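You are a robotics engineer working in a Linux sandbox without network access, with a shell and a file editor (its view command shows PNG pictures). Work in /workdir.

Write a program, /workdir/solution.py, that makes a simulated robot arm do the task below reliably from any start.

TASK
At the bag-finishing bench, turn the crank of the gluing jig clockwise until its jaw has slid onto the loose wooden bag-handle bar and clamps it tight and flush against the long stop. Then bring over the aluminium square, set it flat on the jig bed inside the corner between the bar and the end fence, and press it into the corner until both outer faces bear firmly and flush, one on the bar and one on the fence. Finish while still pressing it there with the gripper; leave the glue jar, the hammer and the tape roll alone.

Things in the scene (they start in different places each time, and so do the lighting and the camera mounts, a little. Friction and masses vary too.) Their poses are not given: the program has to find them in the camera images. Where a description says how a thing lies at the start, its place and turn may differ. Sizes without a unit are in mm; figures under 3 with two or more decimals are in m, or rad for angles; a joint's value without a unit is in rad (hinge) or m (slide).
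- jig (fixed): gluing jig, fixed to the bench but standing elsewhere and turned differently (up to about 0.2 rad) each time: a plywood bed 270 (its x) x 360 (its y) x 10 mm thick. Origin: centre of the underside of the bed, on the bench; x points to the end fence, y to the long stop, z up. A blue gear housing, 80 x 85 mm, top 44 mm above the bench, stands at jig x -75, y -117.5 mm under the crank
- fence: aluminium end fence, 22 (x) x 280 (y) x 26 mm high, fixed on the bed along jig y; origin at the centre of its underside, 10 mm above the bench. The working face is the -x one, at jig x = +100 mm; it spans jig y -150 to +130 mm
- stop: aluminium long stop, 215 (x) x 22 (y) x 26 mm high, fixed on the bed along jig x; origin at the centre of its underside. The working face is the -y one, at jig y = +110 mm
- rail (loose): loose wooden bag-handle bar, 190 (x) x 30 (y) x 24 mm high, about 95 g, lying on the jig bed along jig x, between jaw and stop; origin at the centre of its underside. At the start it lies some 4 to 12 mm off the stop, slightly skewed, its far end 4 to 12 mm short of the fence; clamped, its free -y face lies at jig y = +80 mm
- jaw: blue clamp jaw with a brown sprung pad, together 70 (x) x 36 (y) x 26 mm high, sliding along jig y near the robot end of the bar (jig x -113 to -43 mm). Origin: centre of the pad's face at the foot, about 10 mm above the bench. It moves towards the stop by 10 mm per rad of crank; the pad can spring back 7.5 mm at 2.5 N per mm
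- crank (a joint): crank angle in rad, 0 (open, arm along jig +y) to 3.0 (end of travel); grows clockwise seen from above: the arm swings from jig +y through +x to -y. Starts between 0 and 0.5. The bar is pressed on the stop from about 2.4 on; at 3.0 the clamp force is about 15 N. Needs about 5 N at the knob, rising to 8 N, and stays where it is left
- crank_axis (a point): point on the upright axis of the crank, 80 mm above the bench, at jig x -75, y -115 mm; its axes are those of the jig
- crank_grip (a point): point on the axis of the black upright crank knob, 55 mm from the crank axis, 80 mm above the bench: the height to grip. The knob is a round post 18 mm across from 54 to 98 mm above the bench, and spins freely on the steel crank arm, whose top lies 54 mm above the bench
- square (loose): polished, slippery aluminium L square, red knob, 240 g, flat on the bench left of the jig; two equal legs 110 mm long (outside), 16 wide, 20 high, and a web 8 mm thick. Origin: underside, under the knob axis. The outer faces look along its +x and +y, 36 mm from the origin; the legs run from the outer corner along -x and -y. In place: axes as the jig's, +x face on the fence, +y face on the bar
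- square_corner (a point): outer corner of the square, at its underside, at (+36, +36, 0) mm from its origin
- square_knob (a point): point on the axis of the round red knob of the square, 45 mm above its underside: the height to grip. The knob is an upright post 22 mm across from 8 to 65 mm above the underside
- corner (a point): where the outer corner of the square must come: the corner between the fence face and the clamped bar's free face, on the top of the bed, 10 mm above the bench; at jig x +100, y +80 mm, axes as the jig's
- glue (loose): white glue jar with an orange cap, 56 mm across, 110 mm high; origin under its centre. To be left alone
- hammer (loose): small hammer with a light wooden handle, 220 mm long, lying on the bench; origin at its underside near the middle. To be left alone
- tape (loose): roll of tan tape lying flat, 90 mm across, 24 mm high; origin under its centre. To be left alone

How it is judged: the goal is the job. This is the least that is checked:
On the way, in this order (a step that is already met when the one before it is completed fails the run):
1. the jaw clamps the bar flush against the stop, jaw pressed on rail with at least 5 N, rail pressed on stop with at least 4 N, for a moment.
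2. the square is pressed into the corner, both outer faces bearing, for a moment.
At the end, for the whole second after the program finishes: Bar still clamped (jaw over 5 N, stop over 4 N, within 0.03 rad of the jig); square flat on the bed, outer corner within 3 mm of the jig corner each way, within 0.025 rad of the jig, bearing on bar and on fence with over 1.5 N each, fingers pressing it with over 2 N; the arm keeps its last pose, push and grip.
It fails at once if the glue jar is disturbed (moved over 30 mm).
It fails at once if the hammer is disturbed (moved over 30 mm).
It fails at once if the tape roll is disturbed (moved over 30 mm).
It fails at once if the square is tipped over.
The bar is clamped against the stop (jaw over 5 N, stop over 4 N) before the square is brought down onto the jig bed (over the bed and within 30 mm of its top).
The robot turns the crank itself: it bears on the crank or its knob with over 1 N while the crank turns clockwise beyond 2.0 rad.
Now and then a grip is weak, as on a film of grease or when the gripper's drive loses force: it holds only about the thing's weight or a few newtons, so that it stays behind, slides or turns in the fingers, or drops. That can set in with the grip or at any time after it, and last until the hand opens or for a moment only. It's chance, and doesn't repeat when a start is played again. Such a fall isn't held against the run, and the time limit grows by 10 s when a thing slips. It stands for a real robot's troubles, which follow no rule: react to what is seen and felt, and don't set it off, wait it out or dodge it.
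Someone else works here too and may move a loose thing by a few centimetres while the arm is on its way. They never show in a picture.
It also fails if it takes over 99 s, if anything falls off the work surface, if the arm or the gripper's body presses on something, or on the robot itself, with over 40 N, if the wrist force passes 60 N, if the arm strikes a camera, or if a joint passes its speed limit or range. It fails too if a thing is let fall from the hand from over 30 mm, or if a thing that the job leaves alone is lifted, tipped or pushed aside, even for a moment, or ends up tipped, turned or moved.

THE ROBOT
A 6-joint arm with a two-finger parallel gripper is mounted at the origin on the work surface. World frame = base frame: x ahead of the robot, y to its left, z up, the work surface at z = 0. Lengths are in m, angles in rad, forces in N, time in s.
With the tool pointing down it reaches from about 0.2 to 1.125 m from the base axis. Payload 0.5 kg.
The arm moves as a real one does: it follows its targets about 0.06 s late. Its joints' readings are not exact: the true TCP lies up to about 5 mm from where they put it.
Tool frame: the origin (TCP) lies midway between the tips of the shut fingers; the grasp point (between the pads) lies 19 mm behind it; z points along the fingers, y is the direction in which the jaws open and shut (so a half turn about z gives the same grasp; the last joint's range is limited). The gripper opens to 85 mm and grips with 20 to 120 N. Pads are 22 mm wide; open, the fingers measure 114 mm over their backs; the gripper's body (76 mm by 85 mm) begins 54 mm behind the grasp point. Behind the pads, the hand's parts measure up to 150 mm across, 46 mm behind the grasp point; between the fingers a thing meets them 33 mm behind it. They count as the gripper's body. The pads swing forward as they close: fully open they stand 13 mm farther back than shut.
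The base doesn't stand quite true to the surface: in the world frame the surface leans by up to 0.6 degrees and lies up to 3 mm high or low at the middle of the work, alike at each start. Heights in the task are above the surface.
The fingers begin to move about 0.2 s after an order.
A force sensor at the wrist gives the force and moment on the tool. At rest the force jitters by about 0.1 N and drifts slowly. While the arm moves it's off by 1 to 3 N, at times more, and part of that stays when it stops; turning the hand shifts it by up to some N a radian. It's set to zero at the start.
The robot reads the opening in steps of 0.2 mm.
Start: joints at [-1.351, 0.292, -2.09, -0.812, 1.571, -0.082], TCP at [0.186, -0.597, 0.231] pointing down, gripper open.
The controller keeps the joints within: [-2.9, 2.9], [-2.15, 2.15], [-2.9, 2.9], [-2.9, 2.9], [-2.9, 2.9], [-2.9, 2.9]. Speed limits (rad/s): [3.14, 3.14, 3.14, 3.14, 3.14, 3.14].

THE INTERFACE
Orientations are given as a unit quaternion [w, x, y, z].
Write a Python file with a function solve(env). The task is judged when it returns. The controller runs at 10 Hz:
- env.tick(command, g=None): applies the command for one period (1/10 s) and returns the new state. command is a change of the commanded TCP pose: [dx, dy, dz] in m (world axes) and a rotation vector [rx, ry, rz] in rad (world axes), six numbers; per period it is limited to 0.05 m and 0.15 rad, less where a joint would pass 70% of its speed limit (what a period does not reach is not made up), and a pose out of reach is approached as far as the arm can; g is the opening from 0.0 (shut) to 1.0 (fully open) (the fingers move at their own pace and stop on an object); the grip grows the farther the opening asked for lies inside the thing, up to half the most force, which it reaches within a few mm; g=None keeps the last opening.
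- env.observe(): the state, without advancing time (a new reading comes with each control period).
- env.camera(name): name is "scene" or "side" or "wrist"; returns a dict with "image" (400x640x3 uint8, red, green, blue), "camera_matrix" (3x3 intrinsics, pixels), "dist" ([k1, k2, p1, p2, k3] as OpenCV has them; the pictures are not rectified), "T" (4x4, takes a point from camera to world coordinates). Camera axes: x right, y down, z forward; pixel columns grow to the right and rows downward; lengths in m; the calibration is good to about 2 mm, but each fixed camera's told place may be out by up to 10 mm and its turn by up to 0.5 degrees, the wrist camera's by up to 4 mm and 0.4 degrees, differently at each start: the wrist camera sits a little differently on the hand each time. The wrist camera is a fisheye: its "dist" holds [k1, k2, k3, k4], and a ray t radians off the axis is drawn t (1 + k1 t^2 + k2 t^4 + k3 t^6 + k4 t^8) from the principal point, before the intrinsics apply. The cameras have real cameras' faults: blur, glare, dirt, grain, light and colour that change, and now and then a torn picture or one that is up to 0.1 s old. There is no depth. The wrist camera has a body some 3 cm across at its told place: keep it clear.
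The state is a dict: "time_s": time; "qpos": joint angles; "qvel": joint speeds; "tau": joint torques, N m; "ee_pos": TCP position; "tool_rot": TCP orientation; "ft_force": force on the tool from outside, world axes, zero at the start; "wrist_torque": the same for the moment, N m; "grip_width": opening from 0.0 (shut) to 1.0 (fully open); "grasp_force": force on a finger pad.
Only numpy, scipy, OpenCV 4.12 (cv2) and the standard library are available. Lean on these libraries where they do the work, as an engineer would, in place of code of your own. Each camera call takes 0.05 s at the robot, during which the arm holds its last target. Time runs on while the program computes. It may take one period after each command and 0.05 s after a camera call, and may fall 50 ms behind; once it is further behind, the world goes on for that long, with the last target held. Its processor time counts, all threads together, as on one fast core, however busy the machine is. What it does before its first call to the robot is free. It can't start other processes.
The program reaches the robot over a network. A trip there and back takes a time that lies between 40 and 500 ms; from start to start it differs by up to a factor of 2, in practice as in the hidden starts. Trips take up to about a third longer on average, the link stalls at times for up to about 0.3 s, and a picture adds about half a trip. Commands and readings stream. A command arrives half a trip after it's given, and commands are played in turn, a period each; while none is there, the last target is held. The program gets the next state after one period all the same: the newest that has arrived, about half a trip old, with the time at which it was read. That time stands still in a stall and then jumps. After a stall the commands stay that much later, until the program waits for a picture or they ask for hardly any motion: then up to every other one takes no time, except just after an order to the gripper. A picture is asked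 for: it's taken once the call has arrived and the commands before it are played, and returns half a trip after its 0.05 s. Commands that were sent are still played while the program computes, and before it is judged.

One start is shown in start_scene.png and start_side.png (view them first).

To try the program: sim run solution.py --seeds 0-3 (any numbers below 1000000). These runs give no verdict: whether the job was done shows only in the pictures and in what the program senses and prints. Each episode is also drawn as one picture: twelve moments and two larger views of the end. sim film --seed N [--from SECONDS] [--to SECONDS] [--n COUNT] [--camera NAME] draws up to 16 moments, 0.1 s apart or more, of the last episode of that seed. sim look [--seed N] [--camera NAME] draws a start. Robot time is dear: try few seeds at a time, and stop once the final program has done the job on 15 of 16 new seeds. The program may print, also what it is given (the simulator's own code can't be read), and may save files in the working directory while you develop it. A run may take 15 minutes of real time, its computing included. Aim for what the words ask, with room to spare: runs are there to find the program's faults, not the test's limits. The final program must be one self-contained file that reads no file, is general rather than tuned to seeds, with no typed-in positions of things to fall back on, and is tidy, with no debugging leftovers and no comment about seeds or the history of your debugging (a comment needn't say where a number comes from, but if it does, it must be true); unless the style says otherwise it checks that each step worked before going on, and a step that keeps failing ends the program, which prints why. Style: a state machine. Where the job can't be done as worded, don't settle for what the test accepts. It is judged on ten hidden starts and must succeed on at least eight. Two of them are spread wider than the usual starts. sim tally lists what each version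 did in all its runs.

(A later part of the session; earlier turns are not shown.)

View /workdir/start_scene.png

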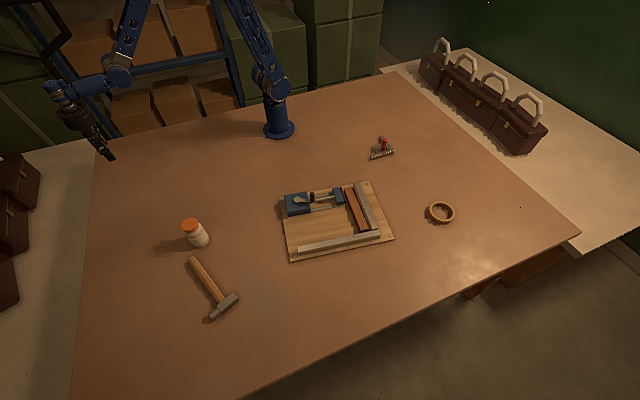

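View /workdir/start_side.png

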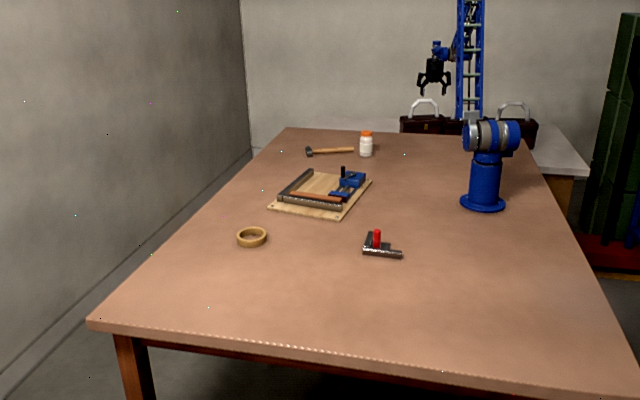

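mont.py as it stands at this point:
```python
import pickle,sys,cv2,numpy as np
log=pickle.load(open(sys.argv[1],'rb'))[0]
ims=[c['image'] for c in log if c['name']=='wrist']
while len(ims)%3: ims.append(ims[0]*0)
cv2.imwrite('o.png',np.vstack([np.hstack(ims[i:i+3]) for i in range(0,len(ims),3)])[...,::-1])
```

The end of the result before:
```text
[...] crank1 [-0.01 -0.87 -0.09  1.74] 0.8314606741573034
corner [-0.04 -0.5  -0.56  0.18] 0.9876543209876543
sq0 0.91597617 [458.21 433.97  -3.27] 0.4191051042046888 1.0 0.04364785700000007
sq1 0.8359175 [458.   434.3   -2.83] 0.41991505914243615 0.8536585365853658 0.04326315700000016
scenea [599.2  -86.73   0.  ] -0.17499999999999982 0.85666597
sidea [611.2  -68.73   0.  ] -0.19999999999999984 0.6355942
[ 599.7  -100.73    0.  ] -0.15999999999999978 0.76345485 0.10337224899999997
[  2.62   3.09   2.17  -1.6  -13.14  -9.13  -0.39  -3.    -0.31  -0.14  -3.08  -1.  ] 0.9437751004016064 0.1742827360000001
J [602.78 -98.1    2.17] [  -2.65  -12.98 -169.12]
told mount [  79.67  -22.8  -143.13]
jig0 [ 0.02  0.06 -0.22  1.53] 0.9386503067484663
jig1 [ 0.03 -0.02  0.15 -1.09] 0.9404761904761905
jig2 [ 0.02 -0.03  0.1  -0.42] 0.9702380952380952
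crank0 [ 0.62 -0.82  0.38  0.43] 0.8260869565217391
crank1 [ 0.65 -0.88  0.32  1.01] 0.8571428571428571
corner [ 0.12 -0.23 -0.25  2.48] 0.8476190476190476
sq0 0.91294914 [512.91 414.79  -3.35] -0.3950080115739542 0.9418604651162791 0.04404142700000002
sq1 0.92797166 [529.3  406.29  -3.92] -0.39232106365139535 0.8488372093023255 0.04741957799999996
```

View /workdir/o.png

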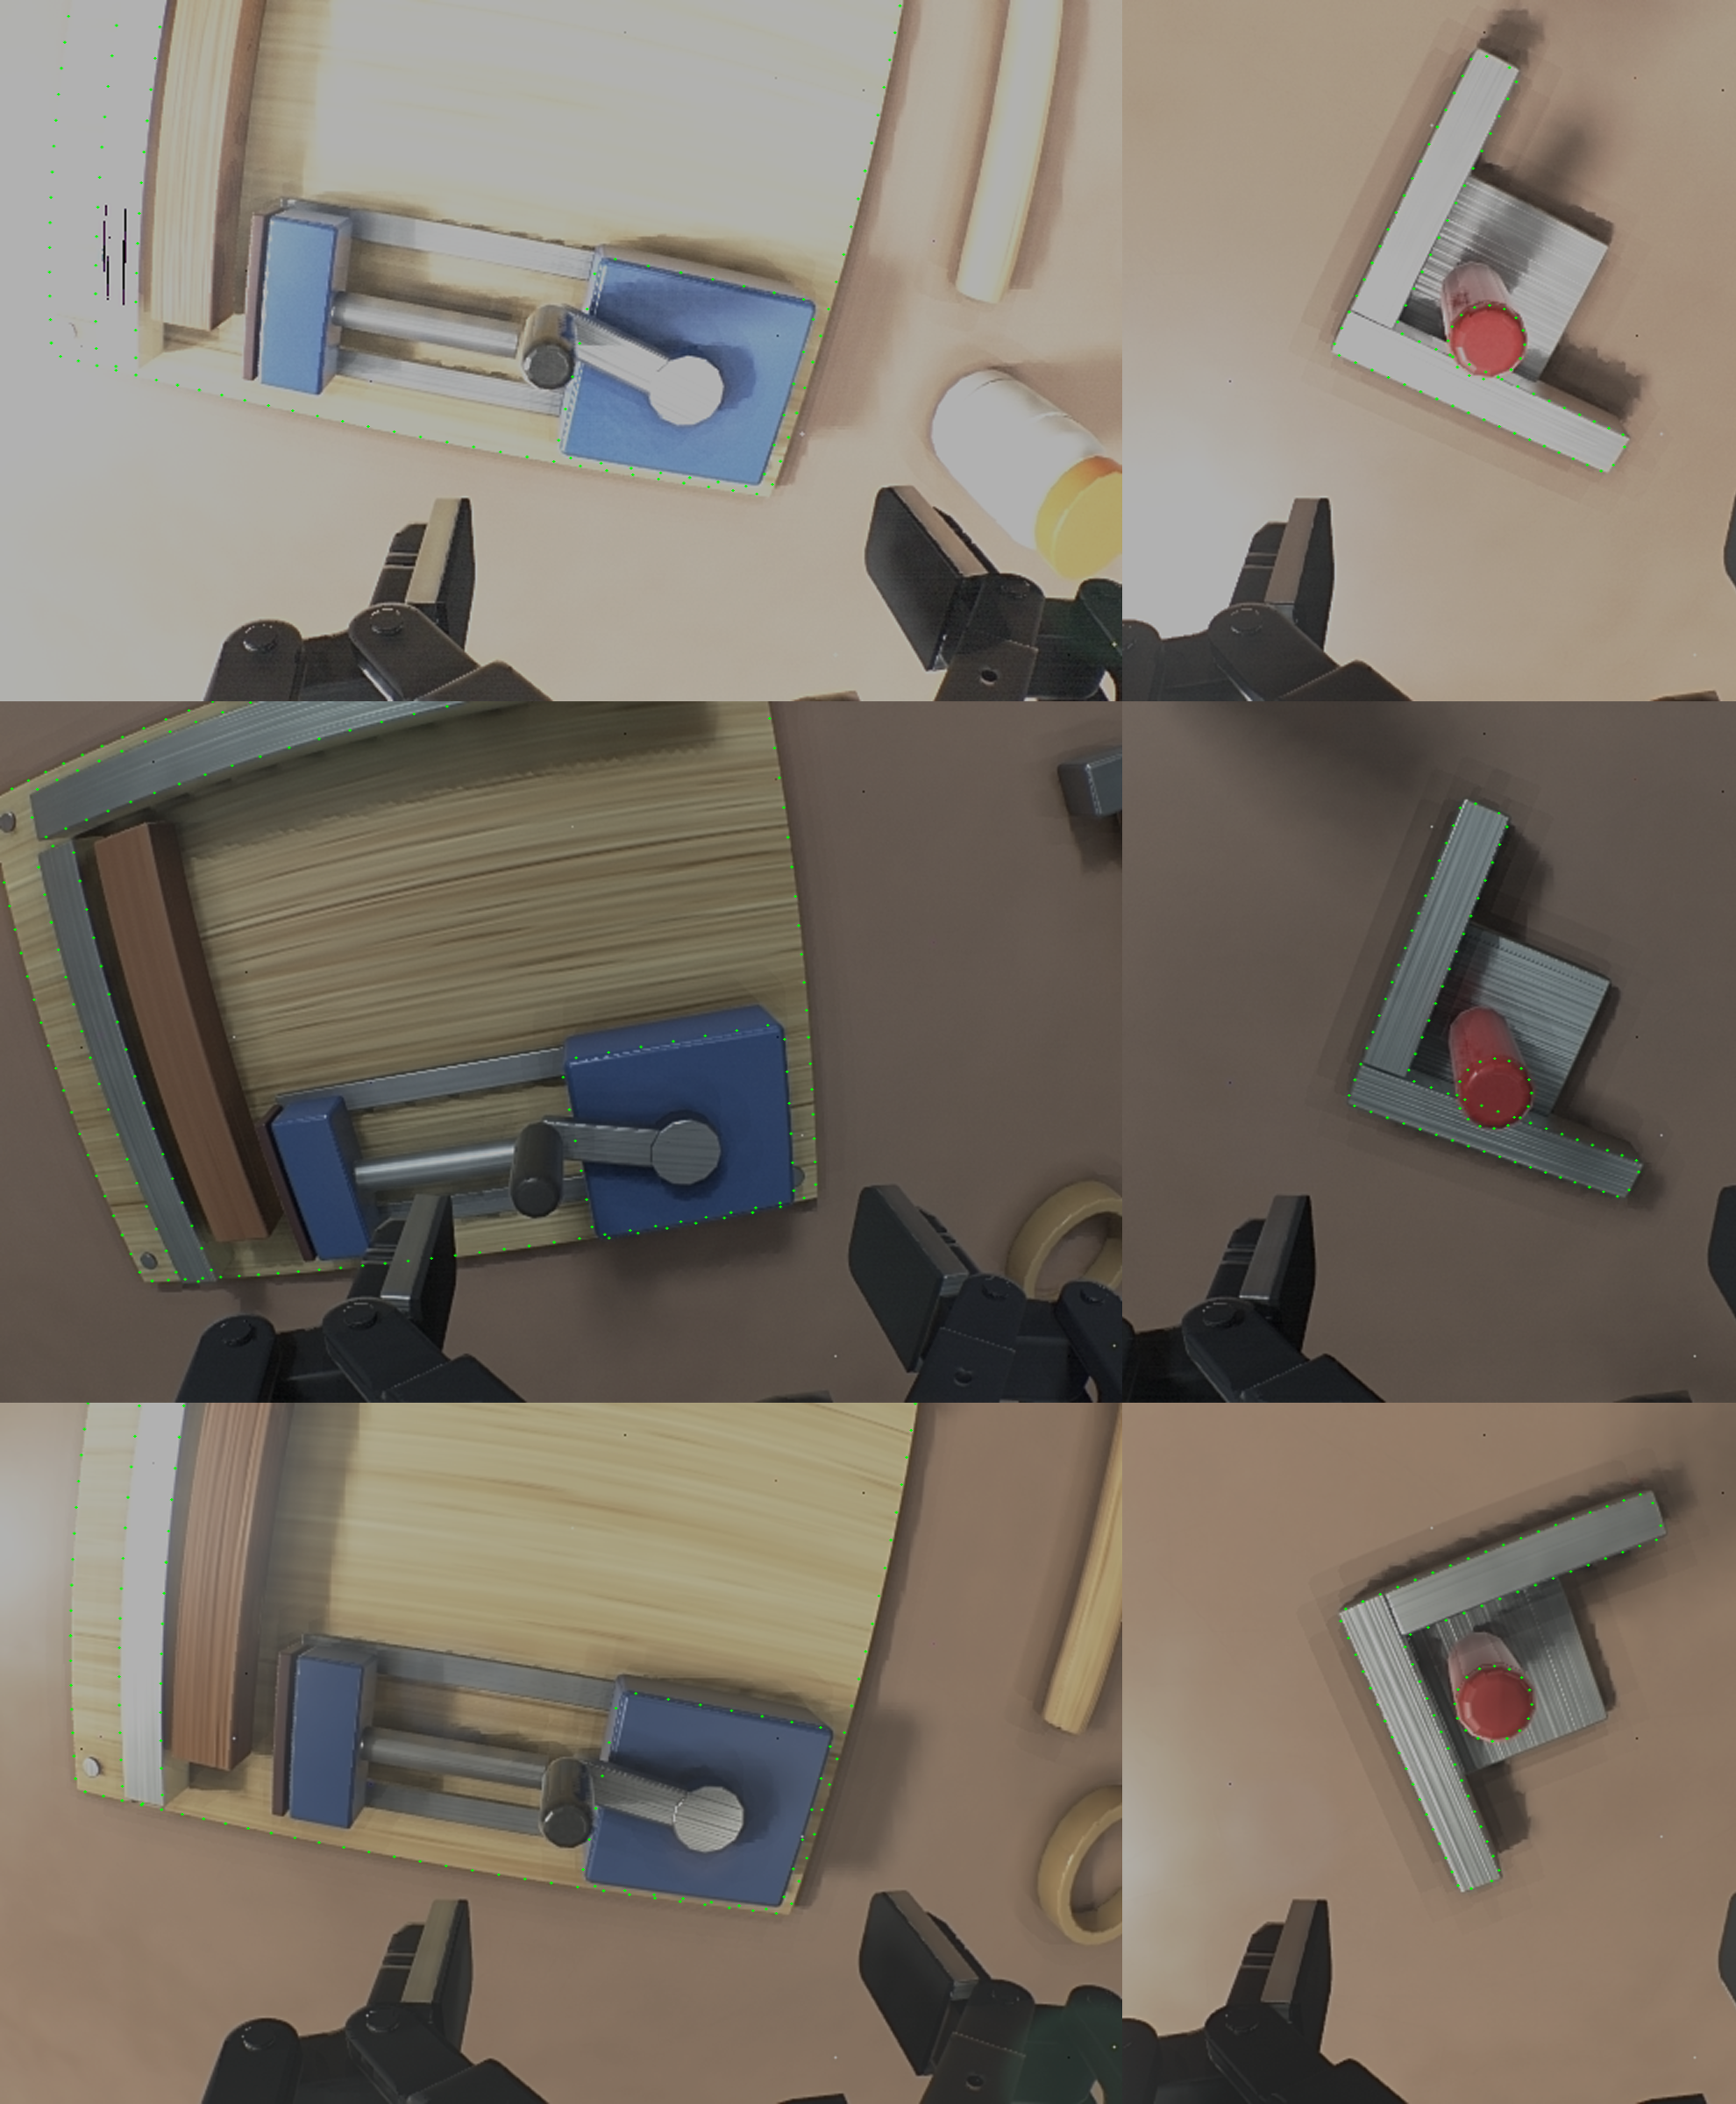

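```bash
cd /workdir; cat > rec.py <<'E'
import pickle, time, numpy as np
class Rec:
    def __init__(s,env): s.e=env; s.ticks=[]; s.shots=[]; s.tag=''; s.cmd=np.zeros(6); s.g=1
    def tick(s,c,g=None):
        st=s.e.tick(c,g); s.cmd=s.cmd+np.asarray(c); s.g=s.g if g is None else g; s.ticks.append((s.tag,st,s.cmd,s.g)); return st
    def observe(s): return s.e.observe()
    def camera(s,n):
        c=s.e.camera(n); s.shots.append(dict(c,s=s.e.observe(),tag=s.tag,name=n)); return c
    def save(s,pre):
        q=s.shots[0]['T'][:3,3]; f='data/%s_%05d.pkl'%(pre,int(abs(q.sum())*1e7)%100000)
        pickle.dump((s.shots,s.ticks),open(f,'wb')); print('saved',f)
E
cat vis.py rec.py > p2.py; cat >> p2.py <<'E'
np.set_printoptions(precision=2,suppress=True,linewidth=150)
FLIP=pose(rotvec=[np.pi,0,0])
def hand(F,p,yaw): return F@pose(p,yaw*UP)@FLIP
def solve(env):
    env=Rec(env)
    try: run(env)
    finally: env.save('p2')
def run(env):
    A=dict(T=tool_pose(env.observe()))
    def step(T,g=None):
        c=np.r_[T[:3,3]-A['T'][:3,3],Rotation.from_matrix(T[:3,:3]@A['T'][:3,:3].T).as_rotvec()]; A['T']=T; return env.tick(c,g)
    def hold(n,g=None):
        for i in range(n): s=step(A['T'],g)
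        return s
    def move(T,v=0.3,h=3,g=None):
        T0=A['T']; d=T[:3,3]-T0[:3,3]; r=Rotation.from_matrix(T[:3,:3]@T0[:3,:3].T).as_rotvec()
        n=int(max(3,np.linalg.norm(d)/v*15,np.linalg.norm(r)/0.12*1.5))+1
        for u in (1-np.cos(np.linspace(0,np.pi,n+1)[1:]))/2:
            X=pose(rotvec=r*u)@T0; X[:3,3]=T0[:3,3]+d*u; step(X,g)
        hold(h)
    def shot(n='wrist'):
        c=env.camera(n); return Picture(c,n=='wrist',tool_pose(env.observe()))
    sc=shot('scene')
    J,s=search(sc,JIG_EDGES,np.array([.6,0,0]),0.35,np.arange(-.4,.41,.04),0.005); print(J[:3,3],s)
    P=[]
    for y in (-0.9,0.1,1.1): move(hand(J,[0,0,.28],y)); P.append(shot())
    T,s=search(P[1],JIG_EDGES,J[:3,3],0.04,yaw_of(J)+np.arange(-.1,.11,.02),0.0025)
    sp=np.r_[[.01]*3,[.01]*2,.03,[.003]*3,[.005]*3]
    place=lambda x:(T@pose(x[:3],x[3:6]),pose(x[6:9],x[9:]))
    x,q=fit(P,JIG_EDGES,JIG_SOLIDS,place,sp,(10,6,4,3,2)); print(x*1e3,q); J,M=place(x)
    move(hand(J,crank_knob(.25,.125),np.pi/2-.25),g=.6); p=shot()
    x,q=fit([p],JIG_EDGES,JIG_SOLIDS,lambda x:(J@pose(x[:3]),M),np.array([.002,.002,.001])); print(x*1e3,q); J=J@pose(x)
    an=np.arange(-.1,.7,.01); pts=np.array([[crank_knob(a,h)+.007*np.array([np.cos(b),np.sin(b),0]) for h in (.08,.096) for b in np.arange(0,6.2,.5)] for a in an])
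    a0=an[sample(p.rgb,p.project(apply(J,pts),M)).max(-1).mean(-1).argmin()]; print('angle',a0)
    K=lambda a,h=.07:hand(J,crank_knob(a,h),np.pi/2-a)
    move(K(a0,.125),h=0); move(K(a0),v=.1); shot(); env.tag='close'; hold(14,0.16); shot()
    env.tag='turn'
    for a in np.linspace(a0,2.97,45): step(K(a))
    hold(10); shot(); env.tag='end'
    for a in np.arange(2.97,3.07,.01):
        step(K(a)); s=hold(2)
        if np.linalg.norm(s['ft_force'])>22: break
    env.tag='back';move(K(2.98)); hold(8,.55); env.tag='up'; move(K(2.98,.13)); shot(); move(hand(J,[-.03,-.03,.22],-.8),g=1); shot()
    xs=np.arange(.25,.85,.003); ys=J[1,3]+np.arange(.25,.75,.003); t=sc.top_view(sc.tones,xs,ys,.05)
    r=cv2.GaussianBlur(t[...,1]/3-np.maximum(t[...,2],0)/2,(0,0),2); i,j=np.unravel_index(r.argmax(),r.shape)
    c=np.array([xs[i],ys[j],0]); move(hand(pose(c),[0,0,.18],-.8))
    def findsq(c):
        p=shot(); Q,s=search(p,SQUARE_EDGES,c,0.05,np.arange(-np.pi,np.pi,.04),0.002,M)
        Q[:3,:3]=J[:3,:3]@pose(rotvec=(yaw_of(Q)-yaw_of(J))*UP)[:3,:3]
        pl=lambda x:(Q@pose(x[:3],x[3:]),M)
        x,q=fit([p],SQUARE_EDGES,SQUARE_SOLIDS,pl,np.array([.005,.005,.004,.01,.01,.05])); print('sq',s,x*1e3,q,pl(x)[0][:3,3]*1e3); return pl(x)[0]
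    Q=findsq(c); move(hand(Q,[0,0,.085],-np.pi/4)); Q=findsq(Q[:3,3]); move(hand(Q,[0,0,.085],-np.pi/4));move(hand(Q,[0,0,.03],-np.pi/4),v=.1); shot()
    env.tag='grip'; hold(14,.18); shot(); env.tag='lift'; move(hand(Q,[0,0,.165],-np.pi/4)); shot()
    env.tag='carry'; move(hand(J,[.056,.036,.165],-np.pi/4)); shot()
    move(hand(J,[.056,.036,.048],-np.pi/4),v=.1,h=6); shot(); f0=env.observe()['ft_force']; env.tag='down'
    p=np.array([.056,.036,.048])
    for i in range(30):
        p[2]-=.0005; step(hand(J,p,-np.pi/4)); s=hold(1)
        if (s['ft_force']-f0)[2]>5: break
    hold(12); env.tag='in'
    for i in range(30):
        p[:2]+=.0005; step(hand(J,p,-np.pi/4)); s=hold(1)
        if np.linalg.norm((s['ft_force']-f0)[:2])>15: break
    env.tag='hold'; hold(25); shot(); print(p)
E
sim run p2.py --seeds 3
cat > tl.py <<'E'
import pickle,sys,numpy as np
from scipy.spatial.transform import Rotation as R
np.set_printoptions(precision=2,suppress=True,linewidth=170,floatmode='fixed',sign=' ')
S,T=pickle.load(open(sys.argv[1],'rb')); p0=T[0][1]['ee_pos']
for tag,s,c,g in T:
    if tag in sys.argv[2:]:
        Rm=R.from_quat(s['tool_rot'],scalar_first=True).as_matrix()
        print(tag[:8],'%.2f'%s['time_s'],'p',s['ee_pos']*1e3,'e',(p0+c[:3]-s['ee_pos'])*1e3,'F',s['ft_force'],'Ft',s['ft_force']@Rm,'M',s['wrist_torque'],'w%.1f/%.1f g%.1f'%(s['grip_width']*85,g*85,s['grasp_force']))
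E
f=$(ls -t data/p2*|head -1); python3 tl.py $f close turn end back; python3 mont.py $f
```

```bash
cd /workdir; f=$(ls -t data/p2*|head -1); python3 tl.py $f grip lift down in hold
```

View /workdir/o.png

```text
seed 3: stopped at 9.42 s: the program stopped with an error, or used up its computing time (9.42 s, 0.22 s of it while the program computed)
  peaks (forces smoothed over 0.04 s; joint_speed as a share of its limit): {'wrist_N': 1.49, 'joint_speed': 0.38}
  printed:
    Traceback (most recent call last):
      File "/workdir/p2.py", line 219, in solve
        try: run(env)
             ~~~^^^^^
      File "/workdir/p2.py", line 249, in run
        move(K(a0,.125),h=0); move(K(a0),v=.1); shot(); env.tag='close'; hold(14,0.16); shot()
        ~~~~^^^^^^^^^^^^^^^^
      File "/workdir/p2.py", line 233, in move
        hold(h)
        ~~~~^^^
      File "/workdir/p2.py", line 227, in hold
        return s
               ^
    UnboundLocalError: cannot access local variable 's' where it is not associated with a value
    [ 0.53 -0.09  0.  ] 0.7951828
    [ -0.34  -0.8    3.41  -4.55 -11.87  -9.22  -0.31   1.44   0.72   3.99   2.12   0.49] 0.9011194029850746
    [ 0.03 -1.31 -0.69] 0.7236842105263158
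    angle 0.3699999999999998
    saved data/p2_42392.pkl
seed 3 drawn, picture: /workdir/pics/film_5_3.png
1 run
```

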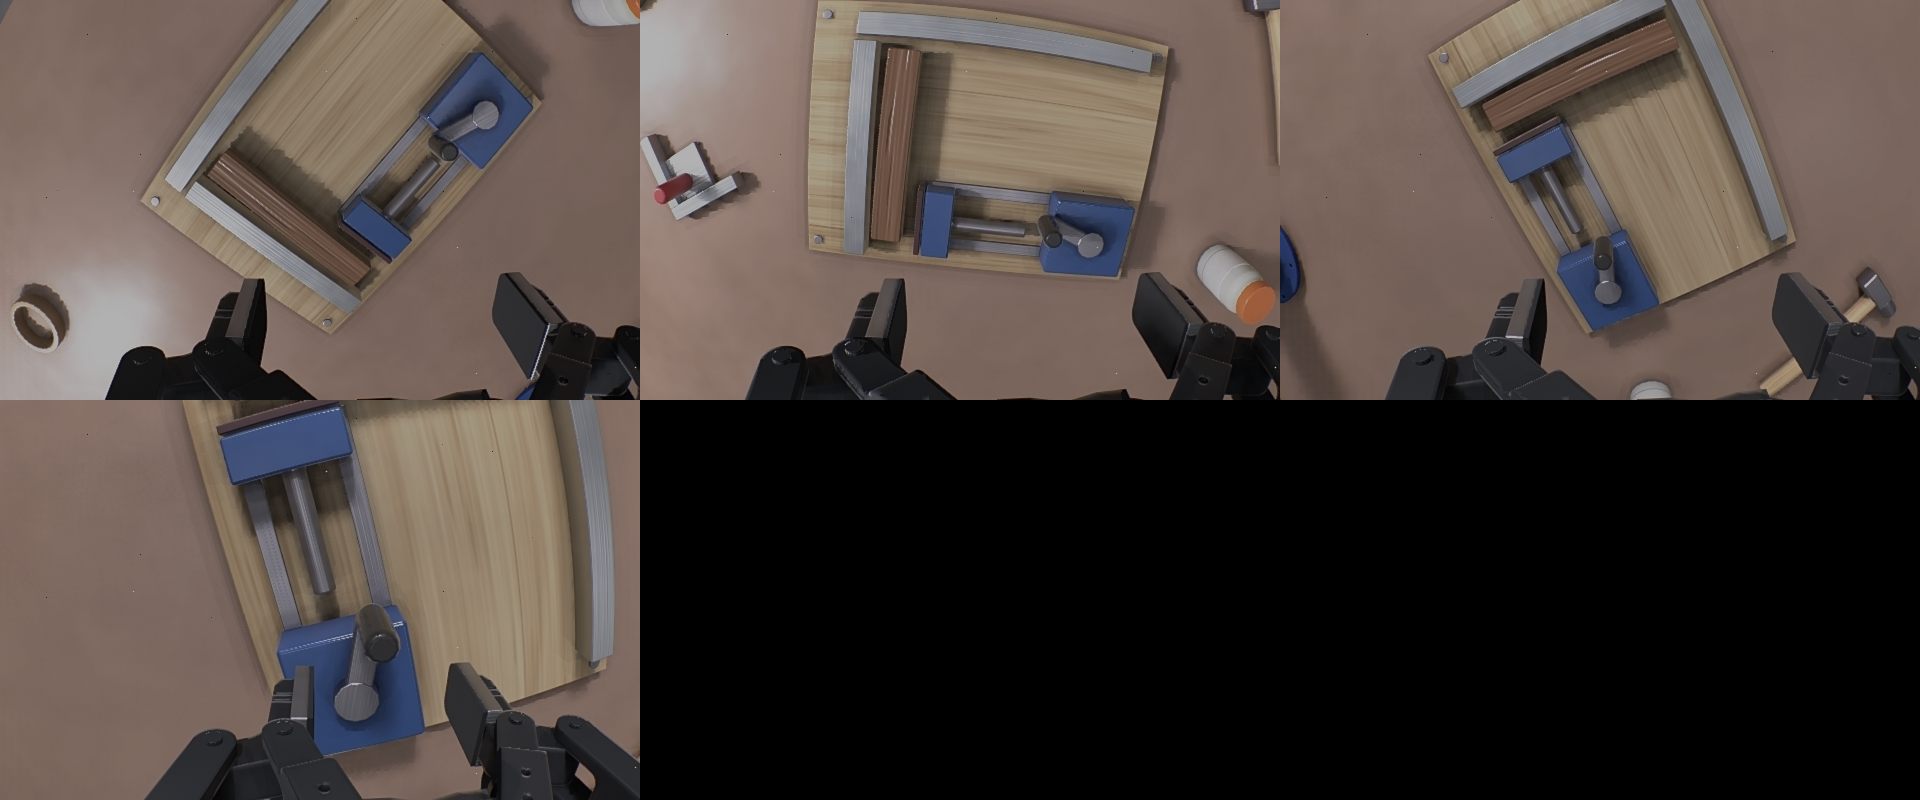

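```bash
cd /workdir; sed -i 's/        for i in range(n): s=step(A\[.T.\],g)/        s=None\n&/' p2.py; sim run p2.py --seeds 3; f=$(ls -t data/p2*|head -1); python3 tl.py $f close turn end back; python3 mont.py $f
```

```bash
cd /workdir; f=$(ls -t data/p2*|head -1); python3 tl.py $f grip lift down in hold
```

View /workdir/o.png

```text
seed 3: ran (55.54 s, 0.18 s of it while the program computed)
  peaks (forces smoothed over 0.04 s; joint_speed as a share of its limit): {'wrist_N': 29.98, 'joint_speed': 0.38}; upsets: ['square was moved 25 mm at 25.9 s']
  printed:
    [ 0.53 -0.09  0.  ] 0.7951828
    [ -0.37  -0.84   3.41  -4.5  -12.43  -9.35  -0.33   1.66   0.77   4.46   2.2    0.51] 0.8992537313432836
    [ 0.01 -1.41 -0.72] 0.7631578947368421
    angle 0.3699999999999998
    sq 0.86119425 [-0.91  0.32 -1.2   1.69 -1.31  5.37] 0.7560975609756098 [437.2  280.78  -1.19]
    sq 0.87419295 [-2.91  0.83 -2.8  19.85  9.12  7.53] 0.7325581395348837 [437.99 277.84  -3.96]
    [0.07 0.05 0.03]
    saved data/p2_42392.pkl
seed 3 drawn, picture: /workdir/pics/film_6_3.png
1 run
close 10.80 p [ 478.27 -153.27   72.85] e [ 0.07  0.25 -0.01] F [-0.90 -0.38 -0.29] Ft [-0.66 -0.72  0.28] M [-0.00  0.02  0.00] w50.9/13.6 g0.0
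close 10.90 p [ 478.27 -153.27   72.84] e [ 0.07  0.25 -0.00] F [-0.88 -0.50 -0.39] Ft [-0.77 -0.67  0.38] M [ 0.01  0.01  0.00] w50.9/13.6 g0.0
close 11.00 p [ 478.29 -153.26   72.87] e [ 0.05  0.24 -0.03] F [-0.80 -0.41 -0.31] Ft [-0.65 -0.62  0.30] M [-0.01  0.02  0.01] w50.9/13.6 g0.0
close 11.08 p [ 478.30 -153.26   72.87] e [ 0.04  0.24 -0.03] F [-0.74 -0.38 -0.43] Ft [-0.60 -0.58  0.42] M [ 0.00  0.01 -0.01] w40.3/13.6 g0.0
close 11.20 p [ 478.30 -153.28   72.86] e [ 0.04  0.26 -0.02] F [-0.86 -0.38 -0.32] Ft [-0.64 -0.68  0.31] M [-0.01  0.03  0.01] w22.9/13.6 g0.0
close 11.32 p [ 478.03 -153.15   72.91] e [ 0.31  0.13 -0.07] F [-3.88  0.97  7.33] Ft [-0.36 -3.89 -7.39] M [ 0.28  0.61  0.02] w16.1/13.6 g61.9
close 11.40 p [ 478.03 -153.15   72.91] e [ 0.31  0.13 -0.07] F [-3.61  1.03  7.33] Ft [-0.21 -3.65 -7.38] M [ 0.25  0.57  0.01] w16.1/13.6 g61.9
close 11.52 p [ 478.04 -153.13   72.91] e [ 0.30  0.11 -0.07] F [-3.63  1.05  7.29] Ft [-0.19 -3.68 -7.34] M [ 0.26  0.58  0.01] w16.1/13.6 g61.9
close 11.62 p [ 478.05 -153.15   72.92] e [ 0.29  0.13 -0.08] F [-3.71  0.95  7.44] Ft [-0.32 -3.72 -7.49] M [ 0.25  0.57  0.01] w16.1/13.6 g61.9
close 11.72 p [ 477.99 -153.13   72.88] e [ 0.35  0.10 -0.04] F [-3.67  1.10  7.33] Ft [-0.17 -3.73 -7.37] M [ 0.26  0.56  0.01] w16.1/13.6 g61.9
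close 11.82 p [ 478.03 -153.14   72.92] e [ 0.31  0.11 -0.08] F [-3.70  0.99  7.28] Ft [-0.27 -3.73 -7.33] M [ 0.26  0.58  0.01] w16.1/13.6 g61.9
close 11.90 p [ 478.02 -153.15   72.91] e [ 0.32  0.13 -0.07] F [-3.71  0.97  7.32] Ft [-0.30 -3.73 -7.37] M [ 0.26  0.58  0.02] w16.1/13.6 g61.9
close 12.01 p [ 478.02 -153.14   72.91] e [ 0.32  0.12 -0.07] F [-3.69  0.98  7.37] Ft [-0.28 -3.71 -7.41] M [ 0.27  0.58  0.01] w16.1/13.6 g61.9
close 12.10 p [ 478.04 -153.13   72.91] e [ 0.31  0.11 -0.07] F [-3.74  0.98  7.43] Ft [-0.30 -3.75 -7.48] M [ 0.28  0.57  0.01] w16.1/13.6 g61.9
turn 12.41 p [ 478.01 -153.13   72.91] e [ 0.33  0.11 -0.07] F [-3.61  0.94  7.35] Ft [-0.30 -3.62 -7.40] M [ 0.27  0.58  0.01] w16.1/13.6 g61.9
turn 12.51 p [ 478.02 -153.15   72.91] e [ 3.35 -1.04 -0.02] F [-3.77  1.08  7.36] Ft [-0.21 -3.82 -7.41] M [ 0.26  0.58  0.01] w16.1/13.6 g61.9
turn 12.62 p [ 478.00 -153.14   72.91] e [ 6.33 -2.40  0.01] F [-3.76  1.21  7.81] Ft [-0.22 -3.84 -7.86] M [ 0.30  0.68  0.01] w16.1/13.6 g61.9
turn 12.72 p [ 478.62 -153.37   72.89] e [ 8.58 -3.69  0.08] F [-4.97  2.77  8.67] Ft [ 0.49 -5.57 -8.73] M [ 0.47  0.80  0.01] w16.1/13.6 g61.9
turn 12.82 p [ 480.60 -154.22   73.10] e [ 9.37 -4.53 -0.09] F [-5.04  2.15  2.91] Ft [-0.44 -5.43 -2.97] M [ 0.48  0.75  0.02] w16.1/13.6 g61.3
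turn 12.91 p [ 482.36 -155.05   73.25] e [10.28 -5.54 -0.20] F [-4.65  1.92 -0.65] Ft [-0.75 -4.98  0.61] M [ 0.36  0.77  0.01] w16.1/13.6 g60.9
turn 12.99 p [ 484.52 -156.05   73.25] e [10.69 -6.55 -0.16] F [-5.48  0.91  0.09] Ft [-2.28 -5.06 -0.14] M [ 0.16  0.87  0.02] w16.1/13.6 g60.9
turn 13.12 p [ 487.85 -157.83   73.24] e [ 9.79 -6.92 -0.11] F [-7.15 -1.56  0.49] Ft [-5.62 -4.68 -0.55] M [-0.22  1.12  0.01] w16.1/13.6 g61.0
turn 13.22 p [ 490.40 -159.55   73.30] e [ 9.55 -7.50 -0.13] F [-6.99 -0.44  0.76] Ft [-4.94 -4.96 -0.82] M [-0.04  1.06 -0.01] w16.1/13.6 g61.0
turn 13.32 p [ 492.90 -161.48   73.34] e [ 9.21 -7.98 -0.13] F [-6.56  0.18  1.13] Ft [-4.47 -4.78 -1.19] M [ 0.15  0.97  0.01] w16.1/13.6 g61.0
turn 13.40 p [ 494.90 -163.20   73.39] e [ 9.23 -8.82 -0.14] F [-5.97  1.21  0.97] Ft [-3.57 -4.92 -1.03] M [ 0.30  0.89  0.01] w16.1/13.6 g61.0
turn 13.51 p [ 497.41 -165.59   73.43] e [ 8.58 -9.09 -0.15] F [-4.92  2.39  0.30] Ft [-2.32 -4.95 -0.34] M [ 0.42  0.81  0.01] w16.1/13.6 g61.0
turn 13.62 p [ 499.77 -168.10   73.51] e [ 7.93 -9.34 -0.20] F [-4.85  2.18 -0.08] Ft [-2.69 -4.58  0.03] M [ 0.50  0.73  0.02] w16.1/13.6 g61.0
turn 13.72 p [ 501.73 -170.53   73.52] e [ 7.50 -9.77 -0.18] F [-4.74  2.82  0.11] Ft [-2.53 -4.90 -0.16] M [ 0.58  0.64  0.01] w16.1/13.6 g61.0
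turn 13.80 p [ 503.30 -172.70   73.60] e [  7.30 -10.56  -0.23] F [-4.25  3.22  0.52] Ft [-2.14 -4.88 -0.56] M [ 0.65  0.56  0.02] w16.1/13.6 g61.0
turn 13.91 p [ 505.15 -175.57   73.65] e [  6.64 -10.70  -0.25] F [-3.17  3.80 -0.43] Ft [-1.24 -4.79  0.39] M [ 0.71  0.46  0.01] w16.1/13.6 g60.9
turn 14.02 p [ 506.87 -178.59   73.73] e [  5.93 -10.78  -0.30] F [-3.06  4.50 -0.29] Ft [-1.16 -5.32  0.26] M [ 0.77  0.35  0.01] w16.1/13.6 g60.9
turn 14.12 p [ 508.10 -181.24   73.77] e [  5.52 -11.27  -0.33] F [-2.75  4.74 -0.96] Ft [-1.10 -5.37  0.93] M [ 0.81  0.24  0.01] w16.1/13.6 g60.9
turn 14.22 p [ 509.32 -184.12   73.81] e [  4.93 -11.58  -0.34] F [-1.40  4.73 -1.42] Ft [-0.11 -4.94  1.41] M [ 0.86  0.12  0.01] w16.1/13.6 g60.8
turn 14.31 p [ 510.27 -186.91   73.87] e [  4.43 -12.01  -0.38] F [-0.54  5.19 -1.99] Ft [ 0.55 -5.19  1.99] M [ 0.88  0.03  0.01] w16.1/13.6 g60.8
turn 14.42 p [ 511.23 -190.25   73.92] e [  3.73 -11.91  -0.42] F [ 0.03  5.16 -2.29] Ft [ 0.78 -5.10  2.30] M [ 0.89 -0.12  0.01] w16.1/13.6 g60.7
turn 14.52 p [ 511.89 -193.39   73.97] e [  3.13 -12.02  -0.45] F [ 0.48  5.41 -2.87] Ft [ 0.93 -5.34  2.89] M [ 0.90 -0.25  0.01] w16.1/13.6 g60.6
turn 14.60 p [ 512.32 -196.05   74.01] e [  2.58 -12.60  -0.49] F [ 1.23  4.85 -3.47] Ft [ 1.39 -4.79  3.49] M [ 0.89 -0.38  0.02] w16.1/13.6 g60.6
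turn 14.72 p [ 512.69 -199.80   74.07] e [  1.89 -12.08  -0.53] F [ 1.67  5.07 -3.97] Ft [ 1.47 -5.11  4.00] M [ 0.86 -0.52  0.01] w16.1/13.6 g60.5
turn 14.81 p [ 512.81 -202.78   74.12] e [  1.26 -12.31  -0.58] F [ 3.13  4.68 -4.66] Ft [ 2.68 -4.91  4.72] M [ 0.83 -0.64  0.02] w16.1/13.6 g60.4
turn 14.91 p [ 512.71 -206.03   74.16] e [  0.66 -12.24  -0.61] F [ 3.43  4.43 -5.62] Ft [ 2.69 -4.85  5.68] M [ 0.80 -0.78  0.01] w16.1/13.6 g60.3
turn 14.93 p [ 512.69 -206.84   74.20] e [ -0.20 -14.55  -0.65] F [ 3.43  4.46 -5.49] Ft [ 2.62 -4.92  5.55] M [ 0.79 -0.80  0.01] w16.1/13.6 g60.3
turn 14.93 p [ 512.69 -206.84   74.20] e [ -1.27 -17.62  -0.65] F [ 3.43  4.46 -5.49] Ft [ 2.62 -4.92  5.55] M [ 0.79 -0.80  0.01] w16.1/13.6 g60.3
turn 15.22 p [ 512.10 -211.91   74.22] e [ -1.93 -15.55  -0.68] F [ 4.50  3.83 -6.21] Ft [ 3.36 -4.76  6.28] M [ 0.64 -0.91  0.01] w16.1/13.6 g60.2
turn 15.31 p [ 511.84 -213.27   74.31] e [ -3.08 -17.12  -0.77] F [ 5.22  3.97 -8.12] Ft [ 3.82 -5.20  8.21] M [ 0.64 -1.12  0.01] w16.1/13.6 g60.1
turn 15.42 p [ 511.04 -216.69   74.37] e [ -3.88 -16.53  -0.84] F [ 7.02  3.70 -9.31] Ft [ 5.26 -5.75  9.42] M [ 0.53 -1.34  0.01] w16.1/13.6 g59.9
turn 15.52 p [ 510.13 -219.98   74.33] e [ -4.72 -15.98  -0.81] F [ 6.91  3.03 -8.28] Ft [ 5.08 -5.40  8.40] M [ 0.46 -1.27  0.01] w16.1/13.6 g60.0
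turn 15.62 p [ 508.98 -223.12   74.37] e [ -5.49 -15.46  -0.87] F [ 7.45  2.83 -8.69] Ft [ 5.31 -5.75  8.82] M [ 0.35 -1.37  0.03] w16.1/13.6 g59.9
turn 15.72 p [ 507.68 -226.20   74.39] e [ -6.25 -14.89  -0.91] F [ 7.71  1.78 -9.11] Ft [ 5.70 -5.26  9.24] M [ 0.25 -1.40 -0.00] w16.1/13.6 g59.9
turn 15.82 p [ 506.20 -229.20   74.33] e [ -6.98 -14.27  -0.86] F [ 5.71  2.12 -8.63] Ft [ 3.52 -4.80  8.72] M [ 0.31 -1.19  0.01] w16.1/13.6 g60.0
turn 15.92 p [ 504.68 -232.11   74.26] e [ -7.81 -13.61  -0.81] F [ 3.35  3.46 -7.31] Ft [ 0.55 -4.70  7.37] M [ 0.56 -0.68  0.02] w16.1/13.6 g60.1
turn 16.00 p [ 503.35 -234.34   74.14] e [ -8.95 -13.48  -0.72] F [ 1.37  5.03 -5.40] Ft [-2.18 -4.71  5.42] M [ 0.88 -0.19  0.02] w16.1/13.6 g60.3
turn 16.12 p [ 501.26 -237.30   73.97] e [ -9.46 -12.47  -0.57] F [ 0.37  5.51 -0.27] Ft [-3.49 -4.28  0.27] M [ 0.90 -0.18  0.01] w16.1/13.6 g60.9
turn 16.20 p [ 499.68 -239.33   73.83] e [-10.58 -12.25  -0.46] F [ 0.24  6.29  3.56] Ft [-4.30 -4.60 -3.56] M [ 1.07 -0.03  0.03] w16.1/13.6 g61.3
turn 16.32 p [ 497.32 -241.96   73.66] e [-11.03 -11.25  -0.32] F [-0.18  6.66  7.54] Ft [-5.12 -4.26 -7.54] M [ 1.23  0.05  0.01] w16.1/13.6 g61.8
turn 16.41 p [ 495.42 -243.91   73.54] e [-12.04 -10.77  -0.23] F [-1.43  7.59 11.16] Ft [ -6.79  -3.60 -11.18] M [ 1.39  0.16  0.01] w16.1/13.6 g62.2
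turn 16.49 p [ 493.67 -245.53   73.41] e [-13.27 -10.44  -0.12] F [-0.95  8.67 14.19] Ft [ -7.53  -4.31 -14.22] M [ 1.58  0.20  0.04] w16.1/13.6 g62.6
turn 16.60 p [ 491.25 -247.39   73.37] e [-13.90  -9.69  -0.12] F [-0.29  9.14 14.75] Ft [ -7.85  -4.65 -14.76] M [ 1.59  0.07  0.03] w16.1/13.6 g62.7
turn 16.71 p [ 488.58 -249.25   73.42] e [-14.34  -8.77  -0.20] F [  1.37   7.66  13.83] Ft [ -6.06  -4.93 -13.81] M [ 1.49 -0.17  0.04] w16.1/13.6 g62.5
turn 16.82 p [ 485.74 -250.90   73.43] e [-14.66  -7.86  -0.26] F [  2.35   7.69  12.18] Ft [ -6.01  -5.42 -12.15] M [ 1.41 -0.36  0.02] w16.1/13.6 g62.4
turn 16.91 p [ 483.22 -252.20   73.44] e [-12.14  -6.57  -0.26] F [  2.87   7.84  11.57] Ft [ -6.25  -5.62 -11.53] M [ 1.30 -0.51  0.02] w16.1/13.6 g62.3
turn 17.00 p [ 480.70 -253.37   73.48] e [-9.62 -5.40 -0.30] F [  4.08   6.55  10.61] Ft [ -4.96  -6.03 -10.54] M [ 1.20 -0.66  0.04] w16.1/13.6 g62.2
turn 17.11 p [ 477.58 -254.56   73.48] e [-6.50 -4.20 -0.30] F [  5.25   5.92  10.08] Ft [-4.46 -6.68 -9.99] M [ 1.05 -0.84  0.02] w16.1/13.6 g62.1
turn 17.22 p [ 476.07 -255.10   73.43] e [-4.99 -3.66 -0.26] F [ 4.94  6.03  9.81] Ft [-4.79 -6.29 -9.72] M [ 1.08 -0.83  0.03] w16.1/13.6 g62.1
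turn 17.32 p [ 476.08 -255.08   73.44] e [-5.00 -3.68 -0.26] F [ 5.02  6.12  9.71] Ft [-4.86 -6.38 -9.63] M [ 1.09 -0.82  0.04] w16.1/13.6 g62.1
turn 17.41 p [ 476.07 -255.09   73.45] e [-4.99 -3.67 -0.27] F [ 4.95  6.09  9.82] Ft [-4.85 -6.31 -9.74] M [ 1.08 -0.82  0.02] w16.1/13.6 g62.1
turn 17.49 p [ 476.08 -255.10   73.43] e [-5.01 -3.67 -0.25] F [ 4.98  6.15  9.81] Ft [-4.91 -6.34 -9.72] M [ 1.08 -0.81  0.02] w16.1/13.6 g62.1
turn 17.62 p [ 476.08 -255.09   73.45] e [-5.01 -3.67 -0.27] F [ 4.93  6.10  9.80] Ft [-4.87 -6.28 -9.71] M [ 1.08 -0.83  0.02] w16.1/13.6 g62.1
turn 17.72 p [ 476.09 -255.09   73.43] e [-5.01 -3.67 -0.26] F [ 4.81  6.14  9.79] Ft [-4.93 -6.18 -9.71] M [ 1.08 -0.82  0.04] w16.1/13.6 g62.1
turn 17.80 p [ 476.07 -255.11   73.44] e [-4.99 -3.65 -0.26] F [ 4.90  6.13  9.83] Ft [-4.90 -6.26 -9.74] M [ 1.08 -0.82  0.03] w16.1/13.6 g62.1
end 18.18 p [ 476.08 -255.13   73.45] e [-5.00 -3.63 -0.27] F [ 4.94  6.05  9.77] Ft [-4.82 -6.28 -9.68] M [ 1.06 -0.82  0.03] w16.1/13.6 g62.1
end 18.28 p [ 476.08 -255.10   73.43] e [-5.01 -3.67 -0.26] F [ 4.94  6.11  9.78] Ft [-4.87 -6.29 -9.70] M [ 1.09 -0.82  0.03] w16.1/13.6 g62.1
end 18.38 p [ 476.08 -255.12   73.47] e [-5.00 -3.64 -0.29] F [ 5.03  6.03  9.83] Ft [-4.78 -6.37 -9.75] M [ 1.08 -0.82  0.03] w16.1/13.6 g62.1
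end 18.48 p [ 476.05 -255.09   73.42] e [-5.51 -3.78 -0.25] F [ 5.00  6.13  9.76] Ft [-4.88 -6.36 -9.67] M [ 1.07 -0.83  0.01] w16.1/13.6 g62.1
end 18.58 p [ 476.09 -255.10   73.46] e [-5.55 -3.77 -0.29] F [ 5.04  6.07  9.66] Ft [-4.85 -6.36 -9.58] M [ 1.07 -0.84  0.04] w16.1/13.6 g62.1
end 18.68 p [ 476.08 -255.11   73.45] e [-5.54 -3.76 -0.28] F [ 5.00  6.21  9.72] Ft [-5.01 -6.33 -9.63] M [ 1.08 -0.83  0.02] w16.1/13.6 g62.1
end 18.77 p [ 476.08 -255.12   73.46] e [-6.08 -3.85 -0.30] F [ 5.03  6.14  9.76] Ft [-4.95 -6.35 -9.68] M [ 1.09 -0.84  0.04] w16.1/13.6 g62.1
end 18.88 p [ 475.84 -255.18   73.45] e [-5.84 -3.80 -0.28] F [ 5.14  5.90  9.78] Ft [-4.71 -6.39 -9.69] M [ 1.02 -0.86  0.03] w16.1/13.6 g62.1
end 18.97 p [ 475.48 -255.34   73.42] e [-5.49 -3.63 -0.26] F [  4.98   6.23  11.07] Ft [ -5.09  -6.29 -10.98] M [ 1.09 -0.83  0.03] w16.1/13.6 g62.2
end 19.07 p [ 475.45 -255.33   73.39] e [-5.99 -3.74 -0.24] F [  5.00   6.21  10.98] Ft [ -5.07  -6.30 -10.89] M [ 1.13 -0.82  0.03] w16.1/13.6 g62.2
end 19.18 p [ 475.41 -255.31   73.35] e [-5.96 -3.76 -0.19] F [  4.94   6.05  11.06] Ft [ -4.95  -6.20 -10.97] M [ 1.13 -0.83  0.04] w16.1/13.6 g62.2
end 19.28 p [ 475.10 -255.46   73.37] e [-5.64 -3.61 -0.21] F [  4.83   6.03  11.96] Ft [ -4.98  -6.08 -11.87] M [ 1.11 -0.85  0.03] w16.1/13.6 g62.3
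end 19.38 p [ 475.07 -255.50   73.37] e [-6.15 -3.66 -0.22] F [  4.86   6.31  12.14] Ft [ -5.25  -6.16 -12.05] M [ 1.17 -0.84  0.04] w16.1/13.6 g62.3
end 19.47 p [ 475.03 -255.47   73.43] e [-6.11 -3.69 -0.28] F [  5.09   6.21  10.16] Ft [ -5.14  -6.31 -10.07] M [ 1.15 -0.83  0.02] w16.1/13.6 g62.2
end 19.58 p [ 474.40 -255.60   73.45] e [-5.48 -3.56 -0.30] F [ 5.40  5.19  9.20] Ft [-4.13 -6.39 -9.10] M [ 0.95 -0.92  0.03] w16.1/13.6 g62.2
end 19.68 p [ 474.28 -255.63   73.43] e [-5.91 -3.62 -0.29] F [ 5.44  5.30  9.32] Ft [-4.24 -6.44 -9.22] M [ 0.97 -0.93  0.03] w16.1/13.6 g62.2
end 19.78 p [ 474.12 -255.69   73.45] e [-5.75 -3.56 -0.31] F [ 5.66  4.86  9.21] Ft [-3.79 -6.57 -9.10] M [ 0.97 -0.93  0.04] w16.1/13.6 g62.1
end 19.88 p [ 473.77 -255.77   73.44] e [-5.40 -3.48 -0.29] F [ 5.63  5.28  9.05] Ft [-4.25 -6.58 -8.95] M [ 0.94 -0.95  0.03] w16.1/13.6 g62.1
end 19.98 p [ 473.75 -255.78   73.44] e [-5.92 -3.55 -0.30] F [ 5.59  5.46  9.14] Ft [-4.43 -6.57 -9.04] M [ 0.96 -0.94  0.04] w16.1/13.6 g62.1
end 20.08 p [ 473.75 -255.77   73.44] e [-5.93 -3.56 -0.30] F [ 5.54  5.46  9.05] Ft [-4.47 -6.50 -8.96] M [ 0.96 -0.94  0.03] w16.1/13.6 g62.1
end 20.18 p [ 473.43 -255.88   73.40] e [-5.60 -3.45 -0.27] F [ 5.49  5.17  9.59] Ft [-4.22 -6.40 -9.49] M [ 0.94 -0.95  0.03] w16.1/13.6 g62.1
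end 20.27 p [ 473.37 -255.92   73.42] e [-6.09 -3.48 -0.28] F [ 5.42  5.47  9.99] Ft [-4.53 -6.38 -9.89] M [ 0.99 -0.93  0.02] w16.1/13.6 g62.1
end 20.38 p [ 473.34 -255.91   73.42] e [-6.06 -3.50 -0.29] F [ 5.74  5.17  9.79] Ft [-4.21 -6.63 -9.69] M [ 0.95 -0.97  0.04] w16.1/13.6 g62.1
end 20.47 p [ 473.01 -256.02   73.37] e [-5.73 -3.38 -0.24] F [  5.49   5.54  10.63] Ft [ -4.65  -6.43 -10.53] M [ 1.01 -0.94  0.04] w16.1/13.6 g62.2
end 20.57 p [ 473.01 -256.05   73.39] e [-6.27 -3.43 -0.26] F [  5.51   5.68  10.72] Ft [ -4.78  -6.47 -10.62] M [ 1.05 -0.93  0.03] w16.1/13.6 g62.2
end 20.68 p [ 473.00 -256.04   73.38] e [-6.26 -3.43 -0.25] F [  5.40   5.59  10.77] Ft [ -4.74  -6.33 -10.67] M [ 1.04 -0.94  0.03] w16.1/13.6 g62.2
end 20.77 p [ 472.51 -256.06   73.44] e [-5.78 -3.41 -0.31] F [ 5.51  4.53  8.40] Ft [-3.72 -6.22 -8.30] M [ 0.83 -1.00  0.02] w16.1/13.6 g62.1
end 20.88 p [ 472.31 -256.15   73.46] e [-6.12 -3.39 -0.34] F [ 5.87  4.91  8.49] Ft [-4.05 -6.63 -8.39] M [ 0.88 -1.00  0.03] w16.1/13.6 g62.1
end 20.98 p [ 472.09 -256.20   73.45] e [-5.90 -3.34 -0.33] F [ 5.96  4.79  8.58] Ft [-3.95 -6.69 -8.47] M [ 0.84 -1.03  0.04] w16.1/13.6 g62.1
end 21.08 p [ 471.73 -256.29   73.45] e [-5.54 -3.24 -0.33] F [ 5.84  4.68  8.35] Ft [-3.89 -6.52 -8.25] M [ 0.83 -1.03  0.02] w16.1/13.6 g62.0
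back 21.18 p [ 471.74 -256.29   73.46] e [-4.91 -3.15 -0.33] F [ 5.91  4.81  8.30] Ft [-4.02 -6.61 -8.19] M [ 0.86 -1.02  0.02] w16.1/13.6 g62.0
back 21.27 p [ 471.74 -256.28   73.45] e [-3.37 -2.93 -0.30] F [ 5.93  4.92  8.20] Ft [-4.12 -6.64 -8.10] M [ 0.85 -1.03  0.04] w16.1/13.6 g62.0
back 21.38 p [ 471.71 -256.29   73.44] e [-1.81 -2.67 -0.28] F [ 5.60  4.64  8.51] Ft [-3.76 -6.36 -8.40] M [ 0.84 -0.97  0.03] w16.1/13.6 g62.0
back 21.47 p [ 471.69 -256.31   73.43] e [-1.15 -2.56 -0.26] F [ 5.34  4.90  8.77] Ft [-3.92 -6.23 -8.67] M [ 0.83 -0.91  0.03] w16.1/13.6 g62.0
back 21.58 p [ 471.69 -256.31   73.44] e [-1.15 -2.56 -0.27] F [ 4.87  4.52  9.01] Ft [-3.48 -5.80 -8.93] M [ 0.81 -0.82  0.03] w16.1/13.6 g62.0
back 21.68 p [ 471.70 -256.33   73.40] e [-1.16 -2.54 -0.23] F [ 4.46  4.58  9.85] Ft [-3.58 -5.44 -9.77] M [ 0.82 -0.75  0.02] w16.1/13.6 g62.1
back 21.78 p [ 471.70 -256.32   73.41] e [-1.16 -2.55 -0.23] F [ 4.44  4.60  9.86] Ft [-3.60 -5.43 -9.78] M [ 0.83 -0.76  0.01] w16.1/13.6 g62.1
back 21.88 p [ 471.70 -256.31   73.41] e [-1.16 -2.56 -0.24] F [ 4.57  4.61  9.89] Ft [-3.59 -5.56 -9.81] M [ 0.82 -0.75  0.02] w16.1/46.8 g62.1
back 21.98 p [ 471.70 -256.32   73.40] e [-1.16 -2.55 -0.23] F [ 4.51  4.58  9.91] Ft [-3.56 -5.49 -9.83] M [ 0.82 -0.75  0.03] w16.1/46.8 g62.1
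back 22.08 p [ 471.70 -256.32   73.41] e [-1.17 -2.55 -0.24] F [ 4.44  4.51  9.84] Ft [-3.51 -5.41 -9.76] M [ 0.82 -0.76  0.02] w16.1/46.8 g62.1
back 22.18 p [ 469.89 -256.43   72.34] e [ 0.65 -2.44  0.83] F [ 0.80  0.45 -0.24] Ft [-0.29 -0.87  0.25] M [ 0.05 -0.04 -0.00] w26.9/46.8 g0.0
back 22.27 p [ 469.56 -256.43   72.17] e [ 0.98 -2.44  1.00] F [-0.09  0.32 -0.14] Ft [-0.33  0.03  0.13] M [ 0.05  0.01  0.01] w41.7/46.8 g0.0
back 22.38 p [ 469.34 -256.43   72.06] e [ 1.20 -2.44  1.11] F [ 0.12 -0.01  0.07] Ft [ 0.03 -0.11 -0.07] M [ 0.01 -0.01  0.01] w46.7/46.8 g0.0
back 22.48 p [ 469.16 -256.39   71.92] e [ 1.37 -2.48  1.25] F [-0.12  0.01  0.04] Ft [-0.03  0.11 -0.04] M [ 0.01  0.02  0.00] w46.7/46.8 g0.0
back 22.58 p [ 469.47 -257.11   72.11] e [ 1.07 -1.76  1.06] F [ 0.05 -0.16 -0.04] Ft [ 0.16 -0.02  0.04] M [ 0.01  0.00  0.01] w46.7/46.8 g0.0
```

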